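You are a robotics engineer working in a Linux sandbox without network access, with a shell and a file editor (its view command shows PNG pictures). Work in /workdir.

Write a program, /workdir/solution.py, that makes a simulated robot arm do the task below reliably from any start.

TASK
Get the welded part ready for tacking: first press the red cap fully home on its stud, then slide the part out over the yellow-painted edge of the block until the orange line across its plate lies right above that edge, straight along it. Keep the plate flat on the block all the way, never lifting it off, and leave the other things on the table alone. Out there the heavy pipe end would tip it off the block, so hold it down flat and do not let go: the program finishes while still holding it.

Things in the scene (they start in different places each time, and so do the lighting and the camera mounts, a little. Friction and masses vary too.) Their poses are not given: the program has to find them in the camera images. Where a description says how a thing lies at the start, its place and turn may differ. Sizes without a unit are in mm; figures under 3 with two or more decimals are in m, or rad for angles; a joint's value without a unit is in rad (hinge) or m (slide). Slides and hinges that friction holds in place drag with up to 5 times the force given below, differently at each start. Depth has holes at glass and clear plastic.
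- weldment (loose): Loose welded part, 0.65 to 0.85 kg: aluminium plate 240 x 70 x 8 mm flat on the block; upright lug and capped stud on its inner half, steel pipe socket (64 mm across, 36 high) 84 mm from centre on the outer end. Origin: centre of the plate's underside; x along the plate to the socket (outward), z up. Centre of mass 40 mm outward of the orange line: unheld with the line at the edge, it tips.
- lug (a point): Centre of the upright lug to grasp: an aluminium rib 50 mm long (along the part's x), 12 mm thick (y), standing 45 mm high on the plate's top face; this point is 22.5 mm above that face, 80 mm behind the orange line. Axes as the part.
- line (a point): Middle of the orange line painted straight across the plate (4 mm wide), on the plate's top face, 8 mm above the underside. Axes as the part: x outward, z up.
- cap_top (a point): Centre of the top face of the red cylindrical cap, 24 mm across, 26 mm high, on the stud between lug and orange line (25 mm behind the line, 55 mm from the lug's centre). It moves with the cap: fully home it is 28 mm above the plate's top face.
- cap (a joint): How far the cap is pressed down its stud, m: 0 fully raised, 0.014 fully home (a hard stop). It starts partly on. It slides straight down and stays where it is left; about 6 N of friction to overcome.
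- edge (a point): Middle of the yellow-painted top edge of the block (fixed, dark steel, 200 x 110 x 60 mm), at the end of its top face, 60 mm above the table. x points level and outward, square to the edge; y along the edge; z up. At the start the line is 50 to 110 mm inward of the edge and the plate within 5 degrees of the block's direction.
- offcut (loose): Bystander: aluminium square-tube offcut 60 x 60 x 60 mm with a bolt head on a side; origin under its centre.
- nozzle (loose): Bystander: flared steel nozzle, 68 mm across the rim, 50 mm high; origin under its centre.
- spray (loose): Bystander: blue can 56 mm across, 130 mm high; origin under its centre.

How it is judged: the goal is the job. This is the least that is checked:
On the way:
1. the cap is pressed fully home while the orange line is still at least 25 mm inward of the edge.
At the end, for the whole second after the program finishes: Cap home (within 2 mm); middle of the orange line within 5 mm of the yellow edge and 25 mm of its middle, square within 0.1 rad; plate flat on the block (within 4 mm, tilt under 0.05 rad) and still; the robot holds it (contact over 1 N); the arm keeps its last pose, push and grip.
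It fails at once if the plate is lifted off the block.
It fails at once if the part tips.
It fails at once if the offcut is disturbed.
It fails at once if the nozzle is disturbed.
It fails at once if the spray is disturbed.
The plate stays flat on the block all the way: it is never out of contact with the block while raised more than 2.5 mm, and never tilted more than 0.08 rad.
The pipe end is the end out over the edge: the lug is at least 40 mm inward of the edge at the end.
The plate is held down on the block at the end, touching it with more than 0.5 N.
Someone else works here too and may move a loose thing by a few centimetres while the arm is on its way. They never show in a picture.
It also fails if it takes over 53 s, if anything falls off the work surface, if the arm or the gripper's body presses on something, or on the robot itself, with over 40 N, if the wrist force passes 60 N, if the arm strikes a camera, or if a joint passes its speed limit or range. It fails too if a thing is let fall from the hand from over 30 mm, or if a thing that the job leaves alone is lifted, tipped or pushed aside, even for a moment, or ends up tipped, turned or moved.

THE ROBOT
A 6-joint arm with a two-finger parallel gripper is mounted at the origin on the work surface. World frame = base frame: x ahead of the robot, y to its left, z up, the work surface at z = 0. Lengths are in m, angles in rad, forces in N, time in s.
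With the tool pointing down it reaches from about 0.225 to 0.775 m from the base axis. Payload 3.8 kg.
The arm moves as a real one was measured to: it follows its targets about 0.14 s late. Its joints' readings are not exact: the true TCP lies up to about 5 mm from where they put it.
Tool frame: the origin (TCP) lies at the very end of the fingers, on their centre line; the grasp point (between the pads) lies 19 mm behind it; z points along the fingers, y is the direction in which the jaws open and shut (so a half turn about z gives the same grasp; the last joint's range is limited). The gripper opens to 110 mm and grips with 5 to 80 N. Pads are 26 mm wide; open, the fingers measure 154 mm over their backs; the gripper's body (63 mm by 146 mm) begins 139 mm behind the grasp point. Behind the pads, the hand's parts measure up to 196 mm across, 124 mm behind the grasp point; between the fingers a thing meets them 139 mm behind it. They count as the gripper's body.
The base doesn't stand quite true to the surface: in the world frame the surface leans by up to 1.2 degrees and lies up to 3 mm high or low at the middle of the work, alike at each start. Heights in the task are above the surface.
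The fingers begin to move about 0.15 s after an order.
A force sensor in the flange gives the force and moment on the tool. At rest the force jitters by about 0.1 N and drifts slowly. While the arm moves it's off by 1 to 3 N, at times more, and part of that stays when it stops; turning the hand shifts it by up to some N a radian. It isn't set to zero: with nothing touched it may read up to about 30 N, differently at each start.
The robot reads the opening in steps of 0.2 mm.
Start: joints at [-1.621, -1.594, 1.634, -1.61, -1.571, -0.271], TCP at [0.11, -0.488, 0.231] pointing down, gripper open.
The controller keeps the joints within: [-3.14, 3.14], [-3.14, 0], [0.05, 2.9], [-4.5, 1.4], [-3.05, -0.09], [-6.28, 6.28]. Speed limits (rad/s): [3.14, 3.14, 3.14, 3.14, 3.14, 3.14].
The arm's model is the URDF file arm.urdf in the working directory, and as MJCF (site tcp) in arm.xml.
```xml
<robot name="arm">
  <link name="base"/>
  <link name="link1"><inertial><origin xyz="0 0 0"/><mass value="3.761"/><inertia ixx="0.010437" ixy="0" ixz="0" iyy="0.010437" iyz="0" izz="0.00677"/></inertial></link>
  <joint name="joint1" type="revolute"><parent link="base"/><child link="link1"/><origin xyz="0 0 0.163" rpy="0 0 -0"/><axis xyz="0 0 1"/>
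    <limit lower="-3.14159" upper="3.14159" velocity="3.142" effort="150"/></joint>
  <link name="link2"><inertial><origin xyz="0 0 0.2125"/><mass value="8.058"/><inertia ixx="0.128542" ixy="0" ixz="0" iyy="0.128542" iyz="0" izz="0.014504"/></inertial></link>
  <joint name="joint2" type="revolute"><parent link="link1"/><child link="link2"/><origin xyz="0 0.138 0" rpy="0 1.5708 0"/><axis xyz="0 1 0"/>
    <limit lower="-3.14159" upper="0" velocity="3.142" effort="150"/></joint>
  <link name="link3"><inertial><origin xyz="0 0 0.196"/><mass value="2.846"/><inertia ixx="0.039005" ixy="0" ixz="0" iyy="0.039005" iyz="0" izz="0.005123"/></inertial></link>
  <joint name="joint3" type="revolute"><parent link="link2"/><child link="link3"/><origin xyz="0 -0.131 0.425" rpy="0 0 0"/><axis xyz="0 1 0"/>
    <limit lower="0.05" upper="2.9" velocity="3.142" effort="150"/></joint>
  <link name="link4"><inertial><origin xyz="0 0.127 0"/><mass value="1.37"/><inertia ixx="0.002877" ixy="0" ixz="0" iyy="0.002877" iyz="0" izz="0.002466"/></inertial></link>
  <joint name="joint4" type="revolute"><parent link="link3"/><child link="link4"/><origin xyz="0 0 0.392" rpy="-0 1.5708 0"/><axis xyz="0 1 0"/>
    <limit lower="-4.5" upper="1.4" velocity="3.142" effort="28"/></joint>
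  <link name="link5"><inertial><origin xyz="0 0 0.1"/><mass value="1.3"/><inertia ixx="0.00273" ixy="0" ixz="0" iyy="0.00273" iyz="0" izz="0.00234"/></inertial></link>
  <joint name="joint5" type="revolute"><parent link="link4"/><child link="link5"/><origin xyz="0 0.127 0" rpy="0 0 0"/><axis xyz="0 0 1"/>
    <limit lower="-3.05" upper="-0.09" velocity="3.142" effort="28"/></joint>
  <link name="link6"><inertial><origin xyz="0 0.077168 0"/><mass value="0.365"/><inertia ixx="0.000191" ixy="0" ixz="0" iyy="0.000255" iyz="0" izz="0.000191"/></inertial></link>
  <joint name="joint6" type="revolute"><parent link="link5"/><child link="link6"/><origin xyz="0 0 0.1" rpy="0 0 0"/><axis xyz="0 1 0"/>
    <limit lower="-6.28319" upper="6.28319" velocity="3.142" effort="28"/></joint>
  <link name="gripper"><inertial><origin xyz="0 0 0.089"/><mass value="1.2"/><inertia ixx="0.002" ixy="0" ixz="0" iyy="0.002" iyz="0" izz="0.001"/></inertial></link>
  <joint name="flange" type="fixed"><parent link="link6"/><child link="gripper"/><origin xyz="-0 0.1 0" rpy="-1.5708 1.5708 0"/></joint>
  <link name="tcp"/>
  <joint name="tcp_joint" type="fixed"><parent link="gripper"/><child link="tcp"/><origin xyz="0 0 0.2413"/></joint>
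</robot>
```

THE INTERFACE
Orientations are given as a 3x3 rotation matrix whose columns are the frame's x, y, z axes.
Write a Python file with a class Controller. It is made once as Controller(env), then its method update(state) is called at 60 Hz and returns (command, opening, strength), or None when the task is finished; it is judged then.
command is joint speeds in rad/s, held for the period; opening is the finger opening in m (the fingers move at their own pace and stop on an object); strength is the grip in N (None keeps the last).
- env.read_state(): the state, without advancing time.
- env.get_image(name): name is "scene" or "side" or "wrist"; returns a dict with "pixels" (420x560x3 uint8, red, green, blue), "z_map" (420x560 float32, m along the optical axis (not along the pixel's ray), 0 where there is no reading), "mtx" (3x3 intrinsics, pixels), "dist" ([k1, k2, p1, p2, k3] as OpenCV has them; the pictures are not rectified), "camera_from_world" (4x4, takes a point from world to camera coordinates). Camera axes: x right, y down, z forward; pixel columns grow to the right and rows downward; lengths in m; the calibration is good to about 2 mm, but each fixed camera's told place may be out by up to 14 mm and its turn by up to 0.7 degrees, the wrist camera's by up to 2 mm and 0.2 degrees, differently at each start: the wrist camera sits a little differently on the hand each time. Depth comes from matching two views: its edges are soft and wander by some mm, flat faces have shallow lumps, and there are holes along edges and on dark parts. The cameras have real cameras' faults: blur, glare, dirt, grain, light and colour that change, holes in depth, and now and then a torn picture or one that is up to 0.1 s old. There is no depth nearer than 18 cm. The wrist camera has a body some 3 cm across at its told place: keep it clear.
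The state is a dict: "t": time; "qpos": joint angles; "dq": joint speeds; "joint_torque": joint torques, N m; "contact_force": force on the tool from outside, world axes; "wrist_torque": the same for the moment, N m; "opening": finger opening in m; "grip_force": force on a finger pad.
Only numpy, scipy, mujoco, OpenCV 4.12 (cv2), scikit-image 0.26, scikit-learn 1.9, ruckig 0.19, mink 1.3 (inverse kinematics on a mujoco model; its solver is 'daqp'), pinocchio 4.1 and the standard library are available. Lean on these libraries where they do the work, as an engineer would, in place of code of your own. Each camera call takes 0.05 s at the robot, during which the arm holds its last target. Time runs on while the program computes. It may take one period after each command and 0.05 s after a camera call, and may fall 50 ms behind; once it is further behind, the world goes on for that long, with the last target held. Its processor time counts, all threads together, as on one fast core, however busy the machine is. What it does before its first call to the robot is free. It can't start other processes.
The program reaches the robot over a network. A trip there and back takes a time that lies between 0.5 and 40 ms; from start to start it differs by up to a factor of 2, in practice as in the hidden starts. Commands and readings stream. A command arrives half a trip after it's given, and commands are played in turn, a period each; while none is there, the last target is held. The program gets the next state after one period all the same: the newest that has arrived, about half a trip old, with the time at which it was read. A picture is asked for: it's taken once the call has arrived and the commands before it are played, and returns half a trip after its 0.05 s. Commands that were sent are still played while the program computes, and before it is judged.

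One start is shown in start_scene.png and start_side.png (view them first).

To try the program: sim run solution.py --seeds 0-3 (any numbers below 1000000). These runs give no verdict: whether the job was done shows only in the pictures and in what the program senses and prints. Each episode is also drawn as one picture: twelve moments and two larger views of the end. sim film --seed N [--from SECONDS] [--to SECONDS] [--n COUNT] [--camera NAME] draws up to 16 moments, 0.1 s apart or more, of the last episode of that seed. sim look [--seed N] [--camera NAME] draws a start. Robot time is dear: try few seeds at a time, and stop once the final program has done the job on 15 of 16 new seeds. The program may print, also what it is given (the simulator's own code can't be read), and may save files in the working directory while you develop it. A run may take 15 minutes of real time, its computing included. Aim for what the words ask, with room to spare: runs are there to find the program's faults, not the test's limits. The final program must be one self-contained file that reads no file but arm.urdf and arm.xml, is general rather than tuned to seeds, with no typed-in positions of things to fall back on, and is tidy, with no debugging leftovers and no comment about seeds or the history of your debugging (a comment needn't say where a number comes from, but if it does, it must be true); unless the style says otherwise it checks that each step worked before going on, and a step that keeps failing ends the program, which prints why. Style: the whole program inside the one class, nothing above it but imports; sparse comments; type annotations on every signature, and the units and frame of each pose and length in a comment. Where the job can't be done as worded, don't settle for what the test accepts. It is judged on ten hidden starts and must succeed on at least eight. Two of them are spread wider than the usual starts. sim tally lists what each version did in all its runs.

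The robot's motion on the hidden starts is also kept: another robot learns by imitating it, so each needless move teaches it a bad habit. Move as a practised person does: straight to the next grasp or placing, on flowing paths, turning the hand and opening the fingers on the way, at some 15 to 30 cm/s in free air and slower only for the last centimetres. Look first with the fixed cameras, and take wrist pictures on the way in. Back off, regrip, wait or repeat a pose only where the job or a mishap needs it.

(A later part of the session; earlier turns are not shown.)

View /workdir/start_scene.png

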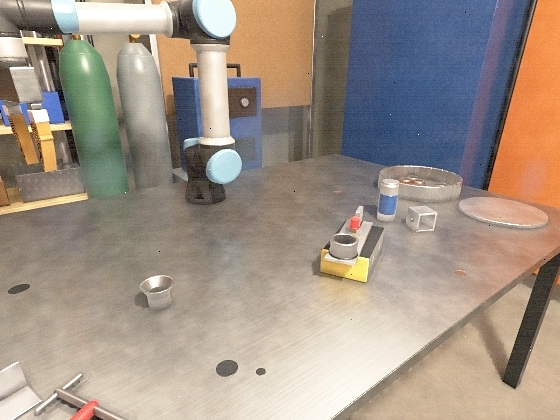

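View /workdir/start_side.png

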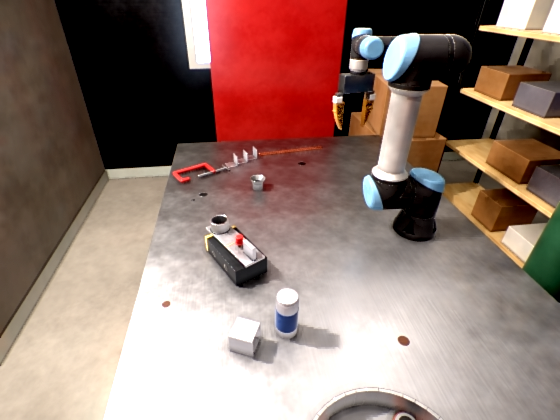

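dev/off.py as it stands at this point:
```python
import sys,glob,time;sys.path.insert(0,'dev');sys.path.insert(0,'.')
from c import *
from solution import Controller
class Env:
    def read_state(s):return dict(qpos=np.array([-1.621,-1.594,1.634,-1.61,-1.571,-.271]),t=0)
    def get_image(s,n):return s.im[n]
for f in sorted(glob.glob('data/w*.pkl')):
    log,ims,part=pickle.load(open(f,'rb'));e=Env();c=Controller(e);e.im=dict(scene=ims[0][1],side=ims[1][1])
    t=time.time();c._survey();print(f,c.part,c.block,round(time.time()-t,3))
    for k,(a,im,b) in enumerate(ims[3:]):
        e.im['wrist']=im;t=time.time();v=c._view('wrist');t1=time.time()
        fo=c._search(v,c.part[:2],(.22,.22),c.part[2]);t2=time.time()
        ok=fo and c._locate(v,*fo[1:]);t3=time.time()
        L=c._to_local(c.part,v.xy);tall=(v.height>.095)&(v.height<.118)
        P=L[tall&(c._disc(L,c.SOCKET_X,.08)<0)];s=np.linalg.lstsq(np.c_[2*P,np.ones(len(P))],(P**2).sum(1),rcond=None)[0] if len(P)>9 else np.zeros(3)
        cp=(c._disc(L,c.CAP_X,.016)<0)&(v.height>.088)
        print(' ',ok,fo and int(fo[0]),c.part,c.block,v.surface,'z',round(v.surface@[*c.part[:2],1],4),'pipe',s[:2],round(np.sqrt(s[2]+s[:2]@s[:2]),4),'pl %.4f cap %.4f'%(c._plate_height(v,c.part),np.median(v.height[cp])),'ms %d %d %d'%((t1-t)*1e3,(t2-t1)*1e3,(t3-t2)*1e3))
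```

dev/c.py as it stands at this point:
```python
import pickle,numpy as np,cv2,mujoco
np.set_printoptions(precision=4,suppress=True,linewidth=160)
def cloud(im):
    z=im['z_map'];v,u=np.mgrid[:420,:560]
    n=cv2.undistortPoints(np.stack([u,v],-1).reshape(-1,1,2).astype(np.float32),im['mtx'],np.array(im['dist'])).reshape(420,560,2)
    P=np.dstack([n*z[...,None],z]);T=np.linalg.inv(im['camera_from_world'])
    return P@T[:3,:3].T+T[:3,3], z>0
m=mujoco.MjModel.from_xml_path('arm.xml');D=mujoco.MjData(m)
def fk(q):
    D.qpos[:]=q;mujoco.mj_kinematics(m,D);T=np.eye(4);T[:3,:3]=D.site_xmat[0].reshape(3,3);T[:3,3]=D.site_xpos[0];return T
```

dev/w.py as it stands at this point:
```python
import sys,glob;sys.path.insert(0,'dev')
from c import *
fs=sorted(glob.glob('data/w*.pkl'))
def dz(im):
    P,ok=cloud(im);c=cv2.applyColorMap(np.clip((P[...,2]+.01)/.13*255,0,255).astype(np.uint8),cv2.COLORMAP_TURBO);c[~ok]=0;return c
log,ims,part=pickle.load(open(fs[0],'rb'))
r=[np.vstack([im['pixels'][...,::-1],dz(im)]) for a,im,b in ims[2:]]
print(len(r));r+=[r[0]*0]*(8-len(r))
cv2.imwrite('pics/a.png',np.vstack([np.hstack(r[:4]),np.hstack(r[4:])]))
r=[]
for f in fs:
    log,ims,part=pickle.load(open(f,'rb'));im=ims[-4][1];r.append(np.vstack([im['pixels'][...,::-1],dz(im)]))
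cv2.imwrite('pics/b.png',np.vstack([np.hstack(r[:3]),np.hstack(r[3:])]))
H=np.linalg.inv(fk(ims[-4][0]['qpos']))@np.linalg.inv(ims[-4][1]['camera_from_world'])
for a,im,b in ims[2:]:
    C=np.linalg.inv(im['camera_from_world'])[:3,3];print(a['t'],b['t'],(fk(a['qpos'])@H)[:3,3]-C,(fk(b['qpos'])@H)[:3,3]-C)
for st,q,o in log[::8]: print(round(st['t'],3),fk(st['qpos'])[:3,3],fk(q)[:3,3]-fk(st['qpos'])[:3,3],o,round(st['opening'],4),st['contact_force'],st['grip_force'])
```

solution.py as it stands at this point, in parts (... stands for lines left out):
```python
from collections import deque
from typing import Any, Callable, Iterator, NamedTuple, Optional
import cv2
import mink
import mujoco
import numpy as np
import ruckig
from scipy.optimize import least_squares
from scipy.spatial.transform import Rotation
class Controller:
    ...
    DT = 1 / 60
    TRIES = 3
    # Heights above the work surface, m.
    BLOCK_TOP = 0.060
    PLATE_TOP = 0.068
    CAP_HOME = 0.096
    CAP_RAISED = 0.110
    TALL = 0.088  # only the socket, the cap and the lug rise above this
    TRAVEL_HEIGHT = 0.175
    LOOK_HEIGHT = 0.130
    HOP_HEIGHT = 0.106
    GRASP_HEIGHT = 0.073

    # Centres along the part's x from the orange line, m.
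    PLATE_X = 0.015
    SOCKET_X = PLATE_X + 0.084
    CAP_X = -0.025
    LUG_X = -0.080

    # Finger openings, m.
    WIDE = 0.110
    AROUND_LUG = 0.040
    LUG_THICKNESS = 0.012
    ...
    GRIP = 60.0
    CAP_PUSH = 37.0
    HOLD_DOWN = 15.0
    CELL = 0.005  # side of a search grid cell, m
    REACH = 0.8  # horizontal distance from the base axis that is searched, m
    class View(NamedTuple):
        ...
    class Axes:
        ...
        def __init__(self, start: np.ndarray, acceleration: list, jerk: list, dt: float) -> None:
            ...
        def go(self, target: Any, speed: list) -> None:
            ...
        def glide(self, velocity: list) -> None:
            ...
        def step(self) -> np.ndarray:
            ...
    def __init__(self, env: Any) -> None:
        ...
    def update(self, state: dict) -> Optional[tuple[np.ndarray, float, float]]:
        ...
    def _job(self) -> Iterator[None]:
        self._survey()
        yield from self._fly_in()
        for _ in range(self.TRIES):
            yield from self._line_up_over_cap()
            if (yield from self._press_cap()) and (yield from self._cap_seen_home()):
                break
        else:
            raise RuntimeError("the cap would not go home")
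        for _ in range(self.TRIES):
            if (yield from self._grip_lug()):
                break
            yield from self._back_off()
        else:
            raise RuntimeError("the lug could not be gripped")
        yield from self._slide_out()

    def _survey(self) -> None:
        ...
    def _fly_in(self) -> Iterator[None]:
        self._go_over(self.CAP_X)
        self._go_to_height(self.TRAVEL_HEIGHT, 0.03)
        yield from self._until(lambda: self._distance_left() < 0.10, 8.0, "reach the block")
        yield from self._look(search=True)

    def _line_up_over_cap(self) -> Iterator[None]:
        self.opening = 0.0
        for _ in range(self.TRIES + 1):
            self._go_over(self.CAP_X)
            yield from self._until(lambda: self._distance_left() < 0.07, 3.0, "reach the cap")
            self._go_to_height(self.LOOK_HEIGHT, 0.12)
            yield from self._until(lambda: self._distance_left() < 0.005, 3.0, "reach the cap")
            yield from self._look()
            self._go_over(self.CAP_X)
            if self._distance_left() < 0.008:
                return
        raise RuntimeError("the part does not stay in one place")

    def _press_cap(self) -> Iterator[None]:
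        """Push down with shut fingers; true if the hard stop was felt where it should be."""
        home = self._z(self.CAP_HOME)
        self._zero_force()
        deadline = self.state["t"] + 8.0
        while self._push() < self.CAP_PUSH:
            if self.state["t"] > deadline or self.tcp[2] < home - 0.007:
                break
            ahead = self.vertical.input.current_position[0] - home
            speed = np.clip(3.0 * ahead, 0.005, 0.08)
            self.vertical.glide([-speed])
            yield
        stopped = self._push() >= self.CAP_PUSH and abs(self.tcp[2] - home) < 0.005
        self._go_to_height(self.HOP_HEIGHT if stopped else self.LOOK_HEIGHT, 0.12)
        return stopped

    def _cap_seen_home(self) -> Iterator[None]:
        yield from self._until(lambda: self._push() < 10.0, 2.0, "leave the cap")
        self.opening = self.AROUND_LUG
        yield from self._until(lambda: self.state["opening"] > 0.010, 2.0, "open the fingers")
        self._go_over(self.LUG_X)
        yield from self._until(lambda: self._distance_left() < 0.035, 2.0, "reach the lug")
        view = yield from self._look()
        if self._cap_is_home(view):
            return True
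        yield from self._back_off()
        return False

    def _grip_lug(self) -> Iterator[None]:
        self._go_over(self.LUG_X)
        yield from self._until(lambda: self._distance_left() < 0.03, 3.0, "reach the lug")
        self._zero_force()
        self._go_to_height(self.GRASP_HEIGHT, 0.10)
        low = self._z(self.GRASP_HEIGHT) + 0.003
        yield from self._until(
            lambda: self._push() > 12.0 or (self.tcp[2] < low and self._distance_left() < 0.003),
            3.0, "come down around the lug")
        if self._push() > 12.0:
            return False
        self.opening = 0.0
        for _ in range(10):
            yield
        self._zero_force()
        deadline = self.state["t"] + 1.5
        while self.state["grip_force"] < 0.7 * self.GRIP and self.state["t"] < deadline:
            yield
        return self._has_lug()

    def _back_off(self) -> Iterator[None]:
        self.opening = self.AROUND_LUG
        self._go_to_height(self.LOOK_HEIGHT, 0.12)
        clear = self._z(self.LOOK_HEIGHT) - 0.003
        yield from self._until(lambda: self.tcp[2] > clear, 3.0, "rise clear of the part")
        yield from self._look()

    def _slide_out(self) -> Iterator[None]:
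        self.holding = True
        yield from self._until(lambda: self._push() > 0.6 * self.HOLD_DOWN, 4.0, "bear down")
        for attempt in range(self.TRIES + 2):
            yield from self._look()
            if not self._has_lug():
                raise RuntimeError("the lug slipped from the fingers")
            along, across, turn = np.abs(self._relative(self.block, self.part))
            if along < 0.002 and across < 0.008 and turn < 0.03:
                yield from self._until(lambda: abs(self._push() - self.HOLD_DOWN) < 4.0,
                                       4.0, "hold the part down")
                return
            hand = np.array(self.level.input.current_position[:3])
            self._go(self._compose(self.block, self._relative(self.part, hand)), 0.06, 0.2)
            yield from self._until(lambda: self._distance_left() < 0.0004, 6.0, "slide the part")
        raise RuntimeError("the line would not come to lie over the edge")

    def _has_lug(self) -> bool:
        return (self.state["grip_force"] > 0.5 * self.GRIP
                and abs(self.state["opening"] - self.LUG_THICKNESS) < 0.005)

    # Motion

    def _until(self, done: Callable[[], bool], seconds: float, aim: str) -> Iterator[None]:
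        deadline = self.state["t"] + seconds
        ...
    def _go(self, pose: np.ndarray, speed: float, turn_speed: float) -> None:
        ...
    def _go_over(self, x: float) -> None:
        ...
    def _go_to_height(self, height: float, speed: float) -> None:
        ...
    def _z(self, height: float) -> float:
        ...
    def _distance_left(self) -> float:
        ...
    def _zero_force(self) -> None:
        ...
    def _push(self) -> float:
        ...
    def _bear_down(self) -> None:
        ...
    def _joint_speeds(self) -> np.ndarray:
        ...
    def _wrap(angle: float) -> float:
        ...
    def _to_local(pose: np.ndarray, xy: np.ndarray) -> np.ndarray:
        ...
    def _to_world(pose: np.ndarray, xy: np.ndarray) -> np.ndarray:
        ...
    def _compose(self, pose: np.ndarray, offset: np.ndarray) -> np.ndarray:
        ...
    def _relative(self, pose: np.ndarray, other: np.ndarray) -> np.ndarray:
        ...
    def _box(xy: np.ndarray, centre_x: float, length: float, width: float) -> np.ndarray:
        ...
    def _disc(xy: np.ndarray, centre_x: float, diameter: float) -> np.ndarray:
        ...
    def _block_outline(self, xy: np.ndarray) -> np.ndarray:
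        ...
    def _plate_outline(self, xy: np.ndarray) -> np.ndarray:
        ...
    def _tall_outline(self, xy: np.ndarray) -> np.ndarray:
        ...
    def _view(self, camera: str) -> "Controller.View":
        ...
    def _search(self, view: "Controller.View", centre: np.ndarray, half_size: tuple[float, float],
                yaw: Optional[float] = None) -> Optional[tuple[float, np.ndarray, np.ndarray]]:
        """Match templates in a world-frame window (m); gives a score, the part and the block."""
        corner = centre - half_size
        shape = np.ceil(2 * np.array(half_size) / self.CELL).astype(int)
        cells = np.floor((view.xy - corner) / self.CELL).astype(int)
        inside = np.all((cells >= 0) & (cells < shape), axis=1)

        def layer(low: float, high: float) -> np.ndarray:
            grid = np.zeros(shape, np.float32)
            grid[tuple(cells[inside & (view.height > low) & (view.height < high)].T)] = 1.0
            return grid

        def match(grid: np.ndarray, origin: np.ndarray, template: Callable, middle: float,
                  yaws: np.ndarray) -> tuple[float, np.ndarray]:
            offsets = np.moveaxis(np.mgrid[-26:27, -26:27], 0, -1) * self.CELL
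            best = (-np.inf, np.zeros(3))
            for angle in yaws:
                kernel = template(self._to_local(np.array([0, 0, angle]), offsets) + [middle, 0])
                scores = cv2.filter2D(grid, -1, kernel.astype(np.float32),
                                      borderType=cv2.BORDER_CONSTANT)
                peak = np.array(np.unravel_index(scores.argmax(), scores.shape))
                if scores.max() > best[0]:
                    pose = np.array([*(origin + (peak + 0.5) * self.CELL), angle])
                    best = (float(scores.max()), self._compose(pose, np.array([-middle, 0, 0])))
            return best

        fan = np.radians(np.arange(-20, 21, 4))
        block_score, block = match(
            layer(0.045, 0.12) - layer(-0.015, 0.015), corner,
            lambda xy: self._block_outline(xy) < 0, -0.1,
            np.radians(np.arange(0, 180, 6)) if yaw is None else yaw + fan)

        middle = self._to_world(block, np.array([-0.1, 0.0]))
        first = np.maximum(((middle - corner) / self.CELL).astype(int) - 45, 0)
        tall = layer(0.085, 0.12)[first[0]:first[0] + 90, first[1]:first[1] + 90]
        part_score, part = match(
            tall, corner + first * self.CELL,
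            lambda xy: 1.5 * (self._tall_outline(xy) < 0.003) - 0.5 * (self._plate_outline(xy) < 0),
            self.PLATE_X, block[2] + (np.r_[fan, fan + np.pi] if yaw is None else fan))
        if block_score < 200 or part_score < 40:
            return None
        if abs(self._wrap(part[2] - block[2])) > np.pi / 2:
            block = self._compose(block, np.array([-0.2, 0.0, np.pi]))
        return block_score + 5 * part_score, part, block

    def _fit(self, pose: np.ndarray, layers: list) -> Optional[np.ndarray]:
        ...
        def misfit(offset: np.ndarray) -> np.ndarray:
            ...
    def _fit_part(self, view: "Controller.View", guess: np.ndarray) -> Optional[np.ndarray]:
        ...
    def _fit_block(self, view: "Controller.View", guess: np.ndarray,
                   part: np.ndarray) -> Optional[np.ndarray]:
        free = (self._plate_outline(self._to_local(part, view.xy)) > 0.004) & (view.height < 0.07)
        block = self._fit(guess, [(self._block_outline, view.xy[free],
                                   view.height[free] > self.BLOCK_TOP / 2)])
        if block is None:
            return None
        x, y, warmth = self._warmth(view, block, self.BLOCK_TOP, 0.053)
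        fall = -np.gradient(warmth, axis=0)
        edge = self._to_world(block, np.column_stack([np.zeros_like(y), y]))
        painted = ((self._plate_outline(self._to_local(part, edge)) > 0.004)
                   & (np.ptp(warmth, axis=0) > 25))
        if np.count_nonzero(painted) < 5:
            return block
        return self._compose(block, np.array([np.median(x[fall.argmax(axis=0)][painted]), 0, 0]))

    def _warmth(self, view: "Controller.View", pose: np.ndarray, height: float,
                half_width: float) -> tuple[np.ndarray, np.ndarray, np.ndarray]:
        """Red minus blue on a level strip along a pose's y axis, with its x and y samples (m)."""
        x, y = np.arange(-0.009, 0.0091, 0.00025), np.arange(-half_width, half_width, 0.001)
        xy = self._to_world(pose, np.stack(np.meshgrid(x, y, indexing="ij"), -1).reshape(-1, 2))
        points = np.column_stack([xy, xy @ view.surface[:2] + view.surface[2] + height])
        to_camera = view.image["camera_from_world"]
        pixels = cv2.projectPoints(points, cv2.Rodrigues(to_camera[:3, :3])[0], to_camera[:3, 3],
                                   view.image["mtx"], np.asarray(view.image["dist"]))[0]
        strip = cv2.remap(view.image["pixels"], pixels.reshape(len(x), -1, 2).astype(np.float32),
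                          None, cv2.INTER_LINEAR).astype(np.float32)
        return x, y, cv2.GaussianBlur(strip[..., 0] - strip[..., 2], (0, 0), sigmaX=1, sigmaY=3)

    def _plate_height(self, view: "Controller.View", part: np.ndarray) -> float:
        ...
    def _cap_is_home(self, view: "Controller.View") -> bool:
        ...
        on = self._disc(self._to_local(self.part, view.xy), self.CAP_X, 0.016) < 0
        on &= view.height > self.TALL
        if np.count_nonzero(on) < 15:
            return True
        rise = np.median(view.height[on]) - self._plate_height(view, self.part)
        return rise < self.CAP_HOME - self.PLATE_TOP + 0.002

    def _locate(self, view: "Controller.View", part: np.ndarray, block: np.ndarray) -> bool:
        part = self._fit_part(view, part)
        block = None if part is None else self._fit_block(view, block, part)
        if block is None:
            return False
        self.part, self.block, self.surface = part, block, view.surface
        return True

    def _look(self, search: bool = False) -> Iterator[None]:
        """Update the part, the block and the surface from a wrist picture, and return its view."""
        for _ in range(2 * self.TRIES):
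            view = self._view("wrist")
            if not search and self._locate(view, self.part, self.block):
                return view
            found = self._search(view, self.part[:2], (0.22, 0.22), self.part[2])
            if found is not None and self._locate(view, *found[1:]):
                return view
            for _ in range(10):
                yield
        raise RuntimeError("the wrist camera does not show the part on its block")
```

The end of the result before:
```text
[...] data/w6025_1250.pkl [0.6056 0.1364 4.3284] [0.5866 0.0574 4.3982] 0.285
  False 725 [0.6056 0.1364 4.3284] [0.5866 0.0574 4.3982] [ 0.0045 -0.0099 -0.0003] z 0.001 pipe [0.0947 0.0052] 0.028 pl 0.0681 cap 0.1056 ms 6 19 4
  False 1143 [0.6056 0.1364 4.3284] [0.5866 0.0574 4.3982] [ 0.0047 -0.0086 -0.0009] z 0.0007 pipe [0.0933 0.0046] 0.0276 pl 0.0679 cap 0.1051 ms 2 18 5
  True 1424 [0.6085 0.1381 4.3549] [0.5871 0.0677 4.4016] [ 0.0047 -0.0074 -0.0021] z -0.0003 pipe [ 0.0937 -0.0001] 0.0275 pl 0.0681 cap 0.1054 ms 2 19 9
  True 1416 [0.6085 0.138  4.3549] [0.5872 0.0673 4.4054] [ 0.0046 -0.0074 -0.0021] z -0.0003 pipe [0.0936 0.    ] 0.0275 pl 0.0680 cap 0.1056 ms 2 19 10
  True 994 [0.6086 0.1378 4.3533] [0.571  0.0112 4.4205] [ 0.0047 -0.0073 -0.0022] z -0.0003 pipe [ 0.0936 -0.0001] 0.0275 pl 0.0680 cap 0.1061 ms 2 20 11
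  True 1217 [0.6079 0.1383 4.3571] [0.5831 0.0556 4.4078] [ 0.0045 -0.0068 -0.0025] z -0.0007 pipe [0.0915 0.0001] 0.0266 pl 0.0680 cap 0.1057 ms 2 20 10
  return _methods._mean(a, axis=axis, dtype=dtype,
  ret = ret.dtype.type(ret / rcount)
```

```bash
cd /workdir; python - <<'E'
s=open('solution.py').read()
s=s.replace("PLATE_X = 0.015","PLATE_X = 0.010")
s=s.replace("layer(0.045, 0.12) - layer(-0.015, 0.015), corner,","layer(0.045, 0.064) + 0.3 * layer(0.045, 0.12) - layer(-0.015, 0.015), corner,")
s=s.replace("""        if np.count_nonzero(painted) < 5:
            return block
        return self._compose(block, np.array([np.median(x[fall.argmax(axis=0)][painted]), 0, 0]))
""","""        if np.count_nonzero(painted) >= 5:
            shift = np.median(x[fall.argmax(axis=0)][painted])
            return self._compose(block, np.array([shift, 0, 0]))
        # Without paint to go by, the top face must be seen to end at the edge.
        top = self._to_local(block, view.xy[free & (view.height > self.BLOCK_TOP - 0.004)])
        before, beyond = (np.count_nonzero(self._box(top, centre, 0.008, 0.110) < 0)
                          for centre in (-0.004, 0.007))
        return block if before > 15 and beyond < before / 5 else None
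""")
s=s.replace("block_score < 200","block_score < 150")
open('solution.py','w').write(s)
E
OMP_NUM_THREADS=1 python dev/off.py 2>/dev/null | cut -c1-175
```

```text
data/w4825_150.pkl [0.4859 0.0244 4.3633] [ 0.4518 -0.0339  4.2935] 0.261
  True 1153 [0.4907 0.0241 4.3381] [ 0.4583 -0.0305  4.2959] [ 0.0067 -0.0106  0.0016] z 0.0047 pipe [ 0.0943 -0.0002] 0.0274 pl 0.0679 cap 0.1069 ms 6 19 9
  True 1258 [0.4903 0.0252 4.3407] [ 0.46   -0.0291  4.3062] [ 0.0066 -0.01    0.0012] z 0.0042 pipe [ 0.0938 -0.0003] 0.0273 pl 0.0680 cap 0.1068 ms 2 19 9
  True 1246 [0.4903 0.0255 4.3397] [ 0.4603 -0.0287  4.3095] [ 0.0067 -0.0097  0.001 ] z 0.004 pipe [ 0.0934 -0.0001] 0.0275 pl 0.0680 cap 0.1070 ms 2 18 8
  True 1271 [0.4901 0.0254 4.3394] [ 0.4591 -0.0286  4.3016] [ 0.0066 -0.0096  0.0009] z 0.0039 pipe [ 0.0934 -0.0001] 0.0274 pl 0.0679 cap 0.1074 ms 2 18 9
  False 783 [0.4901 0.0254 4.3394] [ 0.4591 -0.0286  4.3016] [ 0.0068 -0.0098  0.0007] z 0.0038 pipe [ 0.0934 -0.    ] 0.0274 pl 0.0679 cap 0.1070 ms 2 18 6
  True 945 [0.4899 0.0258 4.3397] [ 0.4593 -0.0279  4.3041] [ 0.0063 -0.0092  0.0007] z 0.0035 pipe [ 0.0913 -0.0002] 0.0267 pl 0.0680 cap 0.1071 ms 2 18 9
data/w5225_675.pkl [0.5181 0.0765 5.1662] [ 0.5725 -0.0191  5.236 ] 0.278
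  True 675 [0.5153 0.0674 5.252 ] [ 0.5728 -0.0204  5.2053] [ 0.0041 -0.0099  0.0031] z 0.0045 pipe [ 0.0943 -0.0021] 0.0278 pl 0.0679 cap nan ms 6 19 14
  True 967 [0.523  0.072  5.1521] [ 0.5727 -0.0196  5.2102] [ 0.004  -0.0089  0.0027] z 0.0041 pipe [ 0.094  -0.0009] 0.0275 pl 0.0680 cap 0.1068 ms 2 18 8
  True 1249 [0.5223 0.0728 5.1533] [ 0.5715 -0.0191  5.2023] [ 0.0038 -0.0078  0.0022] z 0.0036 pipe [0.0934 0.0002] 0.0275 pl 0.0680 cap 0.1061 ms 2 19 9
  True 1223 [0.5223 0.0725 5.1523] [ 0.5715 -0.0195  5.2043] [ 0.0036 -0.008   0.0022] z 0.0035 pipe [0.0934 0.0001] 0.0274 pl 0.0679 cap 0.1062 ms 2 18 9
  False 974 [0.5223 0.0725 5.1523] [ 0.5715 -0.0195  5.2043] [ 0.0038 -0.008   0.0021] z 0.0035 pipe [0.0936 0.0002] 0.0275 pl 0.0679 cap 0.1067 ms 2 18 10
  True 957 [0.522  0.0727 5.154 ] [ 0.5677 -0.0134  5.2037] [ 0.0035 -0.0073  0.002 ] z 0.0033 pipe [0.0896 0.    ] 0.0254 pl 0.0678 cap 0.1063 ms 2 19 9
data/w5349_1925.pkl [0.5353 0.2025 4.6775] [0.543  0.098  4.8171] 0.27
  None None [0.5353 0.2025 4.6775] [0.543  0.098  4.8171] [ 0.0029 -0.0112  0.0022] z 0.0015 pipe [0. 0.] 0.0 pl 0.0679 cap nan ms 6 19 0
  True 496 [0.5384 0.2044 4.6699] [0.5412 0.0974 4.7286] [ 0.0029 -0.0102  0.0018] z 0.0013 pipe [ 0.0876 -0.0169] 0.0139 pl 0.0679 cap 0.1094 ms 2 19 9
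  True 1222 [0.5363 0.2073 4.6593] [0.538  0.1005 4.7251] [ 0.0023 -0.0078  0.0007] z 0.0003 pipe [0.0936 0.    ] 0.0275 pl 0.0680 cap 0.1096 ms 2 18 8
  True 1190 [0.5363 0.2071 4.6571] [0.5384 0.1003 4.7259] [ 0.0026 -0.0077  0.0004] z 0.0002 pipe [0.0933 0.0002] 0.0274 pl 0.0679 cap 0.1097 ms 2 18 9
  False 881 [0.5363 0.2071 4.6571] [0.5384 0.1003 4.7259] [ 0.0024 -0.0078  0.0005] z 0.0002 pipe [0.0936 0.0003] 0.0274 pl 0.0679 cap nan ms 2 19 12
  True 998 [0.5357 0.2074 4.6595] [0.5377 0.1009 4.7237] [ 0.002  -0.0072  0.0003] z -0.0001 pipe [0.0919 0.0003] 0.0273 pl 0.0680 cap 0.1096 ms 2 19 9
data/w5400_325.pkl [0.5437 0.0418 4.3284] [ 0.5216 -0.0276  4.3982] 0.282
  True 1154 [0.5393 0.0334 4.3476] [ 0.5131 -0.0357  4.4159] [ 0.0021 -0.0104  0.005 ] z 0.0058 pipe [ 0.0936 -0.0003] 0.0275 pl 0.0676 cap 0.1077 ms 6 19 9
  True 1283 [0.5391 0.0352 4.3485] [ 0.513  -0.0336  4.4183] [ 0.002  -0.0093  0.0047] z 0.0055 pipe [ 0.0932 -0.    ] 0.0273 pl 0.0676 cap 0.1078 ms 2 19 9
  True 1247 [0.5392 0.0361 4.35  ] [ 0.5128 -0.0329  4.4159] [ 0.0023 -0.0086  0.0044] z 0.0053 pipe [0.0928 0.    ] 0.0274 pl 0.0675 cap 0.1081 ms 2 19 9
  True 1231 [0.5392 0.0359 4.3487] [ 0.5129 -0.0332  4.4168] [ 0.0024 -0.0085  0.004 ] z 0.005 pipe [0.0927 0.0001] 0.0273 pl 0.0675 cap 0.1080 ms 2 19 9
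  False 918 [0.5392 0.0359 4.3487] [ 0.5129 -0.0332  4.4168] [ 0.0023 -0.0088  0.0039] z 0.0048 pipe [0.0928 0.0001] 0.0274 pl 0.0675 cap 0.1086 ms 2 20 11
  True 932 [0.5389 0.0367 4.3501] [ 0.5133 -0.0327  4.4262] [ 0.0021 -0.0082  0.0037] z 0.0045 pipe [0.0895 0.0001] 0.0256 pl 0.0676 cap 0.1079 ms 2 19 10
data/w5975_675.pkl [0.5888 0.0725 5.7596] [0.6641 0.0275 5.7596] 0.281
  True 953 [0.5922 0.0738 5.7792] [0.6734 0.0305 5.7907] [ 0.0027 -0.0106  0.0024] z 0.0032 pipe [ 0.0933 -0.0019] 0.028 pl 0.0681 cap 0.1070 ms 6 19 11
  True 1087 [0.5917 0.0743 5.7828] [0.6729 0.0315 5.7938] [ 0.0026 -0.0096  0.0021] z 0.0029 pipe [ 0.0935 -0.0011] 0.0278 pl 0.0680 cap 0.1071 ms 2 20 10
  True 1195 [0.591  0.0747 5.7804] [0.6721 0.0319 5.789 ] [ 0.0027 -0.0093  0.0017] z 0.0026 pipe [0.0935 0.0003] 0.0273 pl 0.0681 cap 0.1071 ms 2 19 9
  True 1160 [0.5911 0.0745 5.779 ] [0.672  0.0315 5.7922] [ 0.0026 -0.0092  0.0017] z 0.0026 pipe [0.0936 0.0003] 0.0274 pl 0.0680 cap 0.1071 ms 2 19 10
  False 885 [0.5911 0.0745 5.779 ] [0.672  0.0315 5.7922] [ 0.0025 -0.0091  0.0017] z 0.0025 pipe [0.0936 0.0002] 0.0275 pl 0.0680 cap 0.1074 ms 2 19 10
  True 983 [0.591  0.0743 5.7806] [0.6721 0.0317 5.7958] [ 0.0025 -0.009   0.0018] z 0.0026 pipe [0.0908 0.0001] 0.0264 pl 0.0680 cap 0.1072 ms 2 19 10
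data/w6025_1250.pkl [0.6037 0.1343 4.3284] [0.5866 0.0624 4.3982] 0.275
  False 551 [0.6037 0.1343 4.3284] [0.5866 0.0624 4.3982] [ 0.0045 -0.0099 -0.0003] z 0.001 pipe [0.092  0.0061] 0.028 pl 0.0681 cap 0.1047 ms 6 19 10
  False 977 [0.6037 0.1343 4.3284] [0.5866 0.0624 4.3982] [ 0.0047 -0.0086 -0.0009] z 0.0007 pipe [0.0906 0.0056] 0.0276 pl 0.0679 cap 0.1043 ms 2 19 10
  True 1211 [0.6085 0.1382 4.3546] [0.5871 0.0677 4.4016] [ 0.0047 -0.0074 -0.0021] z -0.0003 pipe [0.0937 0.    ] 0.0275 pl 0.0681 cap 0.1054 ms 2 19 9
  True 1213 [0.6085 0.138  4.3546] [0.5872 0.0675 4.4043] [ 0.0046 -0.0074 -0.0021] z -0.0003 pipe [0.0936 0.0001] 0.0275 pl 0.0680 cap 0.1056 ms 2 19 9
  False 796 [0.6085 0.138  4.3546] [0.5872 0.0675 4.4043] [ 0.0047 -0.0073 -0.0022] z -0.0003 pipe [ 0.0936 -0.    ] 0.0275 pl 0.0680 cap 0.1061 ms 2 19 9
  False 972 [0.6085 0.138  4.3546] [0.5872 0.0675 4.4043] [ 0.0045 -0.0068 -0.0025] z -0.0007 pipe [ 0.0914 -0.0003] 0.0266 pl 0.0680 cap 0.1057 ms 2 19 10
```

```bash
cd /workdir; cat > dev/off2.py <<'E'
import sys,glob,time;sys.path.insert(0,'dev');sys.path.insert(0,'.')
from c import *
from solution import Controller
class Env:
    def read_state(s):return dict(qpos=np.array([-1.621,-1.594,1.634,-1.61,-1.571,-.271]),t=0)
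    def get_image(s,n):return s.im[n]
for f in sorted(glob.glob('data/w*.pkl')):
    log,ims,part=pickle.load(open(f,'rb'));e=Env();c=Controller(e);e.im=dict(scene=ims[0][1],side=ims[1][1])
    c._survey();P0=c.part.copy();e.im['wrist']=ims[-3][1];v=c._view('wrist');c._locate(v,*c._search(v,c.part[:2],(.22,.22),c.part[2])[1:]);P,B=c.part,c.block
    print(f)
    R=lambda a,b:None if b is None else np.round(c._relative(a,b)*1e3,1)
    for k,(a,im,b) in enumerate(ims[3:]):
        e.im['wrist']=im;v=c._view('wrist');fo=c._search(v,P0[:2],(.22,.22),P0[2])
        print(k,'d %.3f'%np.linalg.norm(fk(a['qpos'])[:2,3]-c._to_world(P,np.array([-.025,0]))),'prior',R(P,c._fit_part(v,P)),R(B,c._fit_block(v,B,P)),'search',fo and (R(P,fo[1]),R(B,fo[2])),fo and (R(P,c._fit_part(v,fo[1])),R(B,c._fit_block(v,fo[2],P))))
E
OMP_NUM_THREADS=1 python dev/off2.py 2>&1 | sed 's/array//g'
```

```text
data/w4825_150.pkl
0 d 0.115 prior [ 0.9  1.  -1.5] [ 2.1 -0.  -5.6] search (([-1.5,  1.3, 23.8]), ([ 1.3, -1. , -8.1])) (([ 0.9,  1. , -1.5]), ([ 2.1, -0. , -5.6]))
1 d 0.041 prior [0.1 0.2 1.2] [0.1 0.9 4.5] search (([ 0.3, -3.4, 23.8]), ([ 1.3, -1. , -8.1])) (([0.1, 0.2, 1.2]), ([0.1, 0.9, 4.6]))
2 d 0.005 prior [-0.2  0.1  0.2] [-0.3  1.1  7.8] search (([ 0.3, -3.4, 23.8]), ([ 1.3, -1. , -8.1])) (([-0.2,  0.1,  0.2]), ([-0.3,  1.1,  7.8]))
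3 d 0.005 prior [ 0.   0.  -0.1] [-0.  0.  0.] search (([ 0.3, -3.4, 23.8]), ([ 1.3, -1. , -8.1])) (([0., 0., 0.]), ([0., 0., 0.]))
4 d 0.005 prior [ 0.1  0.  -0.4] [-0.2  0.1  1.3] search (([ 0.3, -3.4, 23.8]), ([ 66.9,  27.5, 201.3])) (([ 0.1,  0. , -0. ]), None)
5 d 0.053 prior [-0.3 -0.3  0.1] [-0.7 -0.1  2.5] search (([ 0.3, -3.4, 23.8]), ([ 5.9,  1. , -8.1])) (([-0.3, -0.3,  0.8]), ([-0.7, -0.1,  2.5]))
data/w5225_675.pkl
0 d 0.170 prior [0.9 0.6 0.5] [1.7 0.7 1. ] search (([  4.6, -28. , 293.1]), ([ 0.3,  4.5, 31.7])) (([ 1.7, -8.5, 99.7]), ([1.4, 0.7, 1. ]))
1 d 0.094 prior [ 0.8  0.4 -0.3] [0.6 1.  5.9] search (([-0.9, -0.7, 13.8]), ([ 0.3,  4.5, 31.7])) (([ 0.8,  0.4, -0.3]), ([0.6, 1. , 5.9]))
2 d 0.006 prior [-0.2  0.1  1. ] [-0.4  0.1 -2. ] search (([-0.9, -0.7, 13.8]), ([ 0.3,  4.5, 31.7])) (([-0.2,  0.1,  1. ]), ([-0.4,  0.1, -2. ]))
3 d 0.006 prior [-0. -0. -0.] [0. 0. 0.] search (([-0.9, -0.7, 13.8]), ([  0.2,  -2.5, -38.1])) (([0., 0., 0.]), ([0., 0., 0.]))
4 d 0.006 prior [ 0.  -0.2  6.4] [ 0.7  0.6 13.6] search (([  1.3,   4.5, -56. ]), ([22.6,  3.9, 31.7])) (([ 0. , -0.1,  4.3]), None)
5 d 0.060 prior [-0.3 -0.2  1.7] [-7.3 -0.5 -0.6] search (([-0.9, -0.7, 13.8]), ([-6.5,  2.5, 31.7])) (([-0.3, -0.2,  1.7]), ([-7.3, -0.5, -0.6]))
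data/w5349_1925.pkl
0 d 0.319 prior None None search None None
1 d 0.245 prior [ 2.6  2.4 13.9] None search (([ 7.3, -2.7, 20.4]), ([ 0.3,  2.9, 21.4])) (([ 2.6,  2.3, 12.8]), None)
2 d 0.005 prior [-0.2 -0.   2.2] [-0.2 -0.5 -0.9] search (([ 2.3, -2.9, 20.4]), ([ 0.3,  2.9, 21.4])) (([-0.2, -0. ,  2.1]), ([-0.2, -0.5, -0.9]))
3 d 0.005 prior [ 0. -0. -0.] [0.  0.  0.5] search (([ 2.3, -2.9, 20.4]), ([ 5.3,  2.8, 21.4])) (([0., 0., 0.]), ([0., 0., 0.]))
4 d 0.005 prior [0.1 0.1 1.5] [0.2 0.5 7.4] search (([ 2.3, -2.9, 20.4]), ([20.3,  2.6, 21.4])) (([0.1, 0. , 2.5]), None)
5 d 0.050 prior [-0.2 -0.6  2.3] [-0.6 -0.7 -2.2] search (([-2.7, -3.2, 20.4]), ([-4.7,  3. , 21.4])) (([-0.2, -0.6,  2.5]), ([-0.6, -0.7, -1.9]))
data/w5400_325.pkl
0 d 0.132 prior [ 2.3  0.9 -1.3] [ 2.4  0.9 -0.5] search (([  1.9,   1.6, -20.3]), ([  3.5,  -1.7, -19.1])) (([ 2.3,  0.9, -1.1]), ([ 2.5,  0.9, -1.4]))
1 d 0.051 prior [ 0.7  0.2 -0.2] [0.6 0.2 0.7] search (([  1.9,   1.6, -20.3]), ([  3.5,  -1.7, -19.1])) (([ 0.7,  0.2, -0.2]), ([0.6, 0.2, 0.7]))
2 d 0.007 prior [-0.2 -0.   1.3] [-0.  -0.2 -1.5] search (([ -2.7,  -0.2, -20.3]), ([  3.5,  -1.7, -19.1])) (([-0.2, -0. ,  1.3]), ([-0.1, -0.1, -0.7]))
3 d 0.007 prior [ 0. -0.  0.] [-0. -0. -0.] search (([ -2.7,  -0.2, -20.3]), ([  3.5,  -1.7, -19.1])) (([0., 0., 0.]), ([0., 0., 0.]))
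4 d 0.007 prior [0.1 0.  0.7] [0.1 0.4 7.4] search (([  1.9,   1.6, -20.3]), ([44.5,  7.3, 50.7])) (([ 0.1,  0.1, -0.1]), ([0.3, 0.3, 6.8]))
5 d 0.062 prior [-0.6 -0.5  1.3] [-0.7  0.1  8.8] search (([ -2.7,  -0.2, -20.3]), ([ 14.5,  -3.6, -19.1])) (([-0.6, -0.5,  1.2]), ([-0.3,  0.1,  8.9]))
data/w5975_675.pkl
0 d 0.166 prior [ 1.3 -0.   0.3] [ 1.6 -0.3 -1.1] search (([  1.1,   1.2, -19.6]), ([ 12.7,  -0.6, -32.6])) (([ 1.3, -0. , -0.1]), ([ 1.7, -0.3, -1.4]))
1 d 0.085 prior [0.6 0.1 3.6] [0.6 0.4 1.7] search (([  1.1,   1.2, -19.6]), ([-2.9,  3.7, 37.2])) (([0.6, 0.1, 3.6]), ([0.6, 0.4, 1.8]))
2 d 0.003 prior [-0.2  0.1  1.2] [-0.1  0.5 -0.9] search (([  1.1,   1.2, -19.6]), ([  1.5,  -0.9, -32.6])) (([-0.2,  0.1,  1.2]), ([-0.1,  0.6, -0.7]))
3 d 0.003 prior [ 0.  0. -0.] [ 0.  -0.  -0.2] search (([  1.1,   1.2, -19.6]), ([ 8.3,  4. , 37.2])) (([0., 0., 0.]), ([0., 0., 0.]))
4 d 0.003 prior [ 0.1 -0.2  2.9] [0.3 0.5 4.9] search (([  1.1,   1.2, -19.6]), ([30.6,  4.6, 37.2])) (([ 0.1, -0.2,  2.5]), ([0.2, 0.5, 4.9]))
5 d 0.056 prior [-0.  -0.3  1.4] [-0.   0.1  3.5] search (([  1.1,   1.2, -19.6]), ([  8.3,  -3. , -32.6])) (([-0. , -0.2,  0.9]), ([0. , 0.2, 3.6]))
data/w6025_1250.pkl
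0 d 0.259 prior [ 2.   2.2 14.2] None search (([  1.3,   2.1, -26.1]), ([15.6,  3.1, -6.2])) (([ 2. ,  2.2, 14.1]), None)
1 d 0.178 prior [1.2 1.4 0. ] None search (([  1.3,   2.1, -26.1]), ([-5. ,  1.8, -6.2])) (([ 1.2,  1.4, -0. ]), None)
2 d 0.004 prior [-0.1 -0.1  0.1] [-0.1 -0.1 -2.3] search (([  1.3,   2.1, -26.1]), ([ 1.3, -1.5, -6.2])) (([-0.2, -0.1,  0. ]), ([-0.2, -0.1, -2.8]))
3 d 0.004 prior [-0. -0. -0.] [ 0.  -0.  -0.4] search (([  1.3,   2.1, -26.1]), ([ 1.3, -1.5, -6.2])) (([0., 0., 0.]), ([0., 0., 0.]))
4 d 0.004 prior [ 0.1  0.3 -1.7] [0.6 0.4 9.9] search (([  1.3,   2.1, -26.1]), ([58.1,  7.9, 63.6])) (([ 0.1,  0.3, -2.1]), None)
5 d 0.051 prior [-0.1 -0.6  2.3] [ 0.  -0.3  4.1] search (([  1.3,   2.1, -26.1]), ([16.9,  5.3, 63.6])) (([-0.1, -0.5,  1.8]), ([ 0.1, -0.3,  3.6]))
```

```bash
cd /workdir; python - <<'E'
s=open('solution.py').read()
def rep(a,b):
    global s
    assert s.count(a)==1,a
    s=s.replace(a,b)
rep("layer(0.045, 0.064) + 0.3 * layer(0.045, 0.12) - layer(-0.015, 0.015), corner,","layer(0.045, 0.064) + 0.2 * layer(0.045, 0.12) - 2 * layer(-0.015, 0.015), corner,")
rep("LOOK_HEIGHT = 0.130","LOOK_HEIGHT = 0.145")
rep("""        self.opening = 0.0
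        for _ in range(self.TRIES + 1):""","""        for _ in range(self.TRIES + 1):""")
rep("""        home = self._z(self.CAP_HOME)
        self._zero_force()
""","""        self.opening = 0.0
        self._go_to_height(self.CAP_RAISED + 0.005, 0.08)
        yield from self._until(lambda: self.state["opening"] < 0.06, 2.0, "shut the fingers")
        home = self._z(self.CAP_HOME)
        self._zero_force()
""")
rep("""        strip = cv2.remap(view.image["pixels"], pixels.reshape(len(x), -1, 2).astype(np.float32),
                          None, cv2.INTER_LINEAR).astype(np.float32)
        return x, y, cv2.GaussianBlur(strip[..., 0] - strip[..., 2], (0, 0), sigmaX=1, sigmaY=3)
""","""        pixels = pixels.reshape(len(x), len(y), 2).astype(np.float32)
        strip = cv2.remap(view.image["pixels"], pixels, None, cv2.INTER_LINEAR).astype(np.float32)
        warmth = cv2.GaussianBlur(strip[..., 0] - strip[..., 2], (0, 0), sigmaX=1, sigmaY=3)
        size = np.array(view.image["z_map"].shape[::-1])
        return x, y, warmth * np.all((pixels > 0) & (pixels < size - 1), axis=(0, 2))
""")
i=s.index("    def _locate(");s=s[:i]+'''    def _locate(self, view: "Controller.View", part: np.ndarray,
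                block: Optional[np.ndarray]) -> bool:
        """Refine and keep the guessed poses; with no guess for the block it stays as known."""
        part = self._fit_part(view, part)
        if part is None:
            return False
        block = self.block if block is None else self._fit_block(view, block, part)
        if block is None:
            return False
        self.part, self.block, self.surface = part, block, view.surface
        return True

    def _look(self, edge: bool, search: bool = False) -> Iterator[None]:
        """Find the part, and the edge if asked, in a wrist picture, and return its view."""
        for _ in range(2 * self.TRIES):
            view = self._view("wrist")
            if not search and self._locate(view, self.part, self.block if edge else None):
                return view
            found = self._search(view, self.part[:2], (0.22, 0.22), self.part[2])
            if found is not None and self._locate(view, found[1], found[2] if edge else None):
                return view
            for _ in range(10):
                yield
        raise RuntimeError("the wrist camera does not show the part on its block")
'''
rep("self._look(search=True)","self._look(edge=True, search=True)")
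rep("""            yield from self._look()
            self._go_over(self.CAP_X)""","""            yield from self._look(edge=True)
            self._go_over(self.CAP_X)""")
rep("view = yield from self._look()","view = yield from self._look(edge=False)")
rep("""part")
        yield from self._look()""","""part")
        yield from self._look(edge=False)""")
i=s.index("    def _slide_out");j=s.index("    def _has_lug")
s=s[:i]+'''    def _slide_out(self) -> Iterator[None]:
        self.holding = True
        yield from self._look(edge=False)
        yield from self._until(lambda: self._push() > 0.6 * self.HOLD_DOWN, 4.0, "bear down")
        for _ in range(self.TRIES + 1):
            hand = self._relative(self.part, np.array(self.level.input.current_position[:3]))
            self._go(self._compose(self.block, hand), 0.06, 0.2)
            yield from self._until(lambda: self._distance_left() < 0.0004, 6.0, "slide the part")
            if not self._has_lug():
                raise RuntimeError("the lug slipped from the fingers")
            self.part = self.block
            yield from self._look(edge=True)
            along, across, turn = np.abs(self._relative(self.block, self.part))
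            if along < 0.002 and across < 0.008 and turn < 0.03:
                yield from self._until(lambda: abs(self._push() - self.HOLD_DOWN) < 4.0,
                                       4.0, "hold the part down")
                return
        raise RuntimeError("the line would not come to lie over the edge")

'''+s[j:]
open('solution.py','w').write(s)
E
cat > dev/tail.py <<'E'


import pickle, time
_Base = Controller
class Controller(_Base):
    def __init__(s, env):
        s.log=[];s.ims=[];s.ev=[];np.set_printoptions(precision=4,suppress=True);super().__init__(env)
    def _view(s,cam):
        v=super()._view(cam);s.ims.append((s.state['t'],cam,v.image));return v
    def _locate(s,v,p,b):
        ok=super()._locate(v,p,b)
        on=(s._disc(s._to_local(s.part,v.xy),s.CAP_X,.016)<0)&(v.height>s.TALL)
        print('t %.2f %s guess-off'%(s.state['t'],'ok ' if ok else 'BAD'),np.round(s._relative(s.part,p)*1e3,1),'line',np.round(s._relative(s.block,s.part)*1e3,1),'cap %.1f'%((np.median(v.height[on])-s._plate_height(v,s.part))*1e3 if on.any() else -1),'z %.1f'%(1e3*s.surface@[*s.part[:2],1]),'F %.1f'%s._push())
        return ok
    def update(s,st):
        r=super().update(st)
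        g=s.script;names=[]
        while g is not None and g.gi_frame is not None: names.append(g.gi_code.co_name);g=g.gi_yieldfrom
        s.log.append(dict(st,tcp=s.tcp.copy(),cmd=np.r_[s.level.input.current_position[:3],s.vertical.input.current_position],push=s._push(),ph=names[1] if len(names)>1 else '',z0=s._z(0)))
        if r is None:
            n='data/r%d_%d.pkl'%(s.block[0]*100,s.block[1]*100)
            pr=[l for l in s.log if l['ph'] in('_press_cap','_cap_seen_home')];sl=[l['push'] for l in s.log if l['ph']=='_slide_out']
            if pr and len(sl)>40:
                k=max(pr,key=lambda l:l['push']);a=np.array(sl);a=a[np.argmax(a>9):]
                print('press peak %.1f at h %.1f | slide push %.1f..%.1f end %.1f open %.1f grip %.0f'%(k['push'],1e3*(k['tcp'][2]-k['z0']),a.min(),a.max(),a[-1],st['opening']*1e3,st['grip_force']))
            print(n);pickle.dump((s.log,s.ims),open(n,'wb'))
        return r
E
cat > dev/run.sh <<'E'
cat solution.py dev/tail.py > dev/dbg.py; sim run dev/dbg.py --seeds $1
E
cat > dev/plot.py <<'E'
import sys,pickle,numpy as np
log,ims=pickle.load(open(sys.argv[1],'rb'));a,b,k=float(sys.argv[2]),float(sys.argv[3]),int(sys.argv[4])
np.set_printoptions(precision=1,suppress=True,linewidth=200)
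for p,l in list(zip(log,log[1:]))[::k]:
    if a<=l['t']<=b: print('%.2f %-14s h %.2f cmdh %.2f push %5.1f dxy %.1f op %.1f g %.0f'%(l['t'],l['ph'][:14],1e3*(l['tcp'][2]-l['z0']),1e3*(l['cmd'][3]-l['z0']),l['push'],1e3*np.linalg.norm(l['tcp'][:2]-l['cmd'][:2]),l['opening']*1e3,l['grip_force']),l['contact_force'],np.round(l['wrist_torque'],1))
E
OMP_NUM_THREADS=1 python dev/off2.py 2>&1 | sed 's/array//g' | grep -E '^(5|2|3)' | cut -d's' -f2- ; sh dev/run.sh 0-1
```

```text
earch (([ 0.3, -3.4, 23.8]), ([ 1.3, -1. , -8.1])) (([-0.2,  0.1,  0.2]), ([-0.3,  1.1,  7.8]))
earch (([ 0.3, -3.4, 23.8]), ([ 1.3, -1. , -8.1])) (([0., 0., 0.]), ([0., 0., 0.]))
earch (([ 0.3, -3.4, 23.8]), ([ 5.9,  1. , -8.1])) (([-0.3, -0.3,  0.8]), ([-0.7, -0.1,  2.5]))
earch (([-0.9, -0.7, 13.8]), ([ 0.3,  4.5, 31.7])) (([-0.2,  0.1,  1. ]), ([-0.4,  0.1, -2. ]))
earch (([-0.9, -0.7, 13.8]), ([  0.2,  -2.5, -38.1])) (([0., 0., 0.]), ([0., 0., 0.]))
earch (([-0.9, -0.7, 13.8]), ([-6.5,  2.5, 31.7])) (([-0.3, -0.2,  1.7]), ([-6. , -0.5, -0.6]))
earch (([ 2.3, -2.6,  2.9]), ([0.3, 1.3, 3.9])) (([-0.2, -0. ,  2.1]), ([-0.2, -0.5, -0.9]))
earch (([ 2.3, -2.6,  2.9]), ([5.3, 1.3, 3.9])) (([0., 0., 0.]), ([0., 0., 0.]))
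earch (([ 2.3, -2.6,  2.9]), ([-4.7,  1.4,  3.9])) (([-0.2, -0.6,  2.5]), ([-0.8, -0.7, -1.9]))
earch (([ -2.7,  -0.2, -20.3]), ([  3.5,  -1.7, -19.1])) (([-0.2, -0. ,  1.3]), ([-0.1, -0.1, -0.7]))
earch (([ -2.7,  -0.2, -20.3]), ([  3.5,  -1.7, -19.1])) (([0., 0., 0.]), ([0., 0., 0.]))
earch (([ -2.7,  -0.2, -20.3]), ([  3.5,  -1.7, -19.1])) (([-0.6, -0.5,  1.2]), ([-0.7,  0.1,  8.8]))
earch (([  1.1,   1.2, -19.6]), ([ -2.9,  -3.3, -32.6])) (([-0.2,  0.1,  1.2]), ([-0.2,  0.4, -2.3]))
earch (([  1.1,   1.2, -19.6]), ([  1.5,  -0.9, -32.6])) (([0., 0., 0.]), ([0., 0., 0.]))
earch (([  1.1,   1.2, -19.6]), ([  8.3,  -3. , -32.6])) (([-0. , -0.2,  0.9]), ([4.5, 0.2, 3.6]))
earch (([  1.3,   2.1, -26.1]), ([ 1.3, -1.5, -6.2])) (([-0.2, -0.1,  0. ]), ([-0.2, -0.1, -2.8]))
earch (([  1.3,   2.1, -26.1]), ([ 1.3, -1.5, -6.2])) (([0., 0., 0.]), ([0., 0., 0.]))
earch (([  1.3,   2.1, -26.1]), ([ 6.1,  0. , -6.2])) (([-0.1, -0.5,  1.8]), ([ 0. , -0.3,  4. ]))
seed 0: ran (16.37 s, 0.23 s of it while the program computed)
  peaks (forces smoothed over 0.04 s; joint_speed as a share of its limit): {'wrist_N': 43.03, 'joint_speed': 0.32}
  printed:
    t 2.73 ok  guess-off [ -0.2   2.1 -46. ] line [-62.4   6.5  31.7] cap 39.2 z 4.5 F -18.9
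    t 3.30 ok  guess-off [1.  0.7 2.5] line [-62.1   6.7  40.4] cap 39.4 z 3.8 F -18.3
    t 7.40 ok  guess-off [ 0.5 -0.6 -0.3] line [-62.7   7.2  40.7] cap 27.6 z 3.4 F -0.1
    t 8.37 ok  guess-off [-0.1  0.5 -3.2] line [-62.5   6.8  43.9] cap 27.9 z 3.2 F 0.6
    Stopped: the hand could not slide the part
    press peak 42.2 at h 91.5 | slide push 7.2..16.2 end 15.0 open 9.9 grip 60
    data/r45_-2.pkl
seed 1: ran (12.27 s, 0.24 s of it while the program computed)
  peaks (forces smoothed over 0.04 s; joint_speed as a share of its limit): {'wrist_N': 42.38, 'joint_speed': 0.25}
  printed:
    t 2.94 ok  guess-off [-1.7 -6.1 43.3] line [-92.   -0.6  -2.6] cap 39.3 z 2.9 F -3.9
    t 3.48 ok  guess-off [ 0.9 -0.1  8.2] line [-91.8  -0.5 -14.5] cap 39.2 z 2.5 F -4.3
    t 7.53 ok  guess-off [-0.6 -0.3 -1.7] line [-91.2  -0.2 -12.8] cap 27.8 z 2.4 F -0.3
    t 8.47 ok  guess-off [-0.3 -0.3  4.2] line [-90.9   0.1 -17.1] cap 27.8 z 2.4 F 0.3
    t 10.89 ok  guess-off [ 0.1 -1.  -8.5] line [-0.1  1.2  7.5] cap 27.8 z 2.8 F 14.3
    press peak 41.4 at h 92.3 | slide push 8.9..14.4 end 14.4 open 9.9 grip 60
    data/r67_3.pkl
seed 0 drawn, picture: /workdir/pics/film_16_0.png
seed 1 drawn, picture: /workdir/pics/film_16_1.png
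2 run
```

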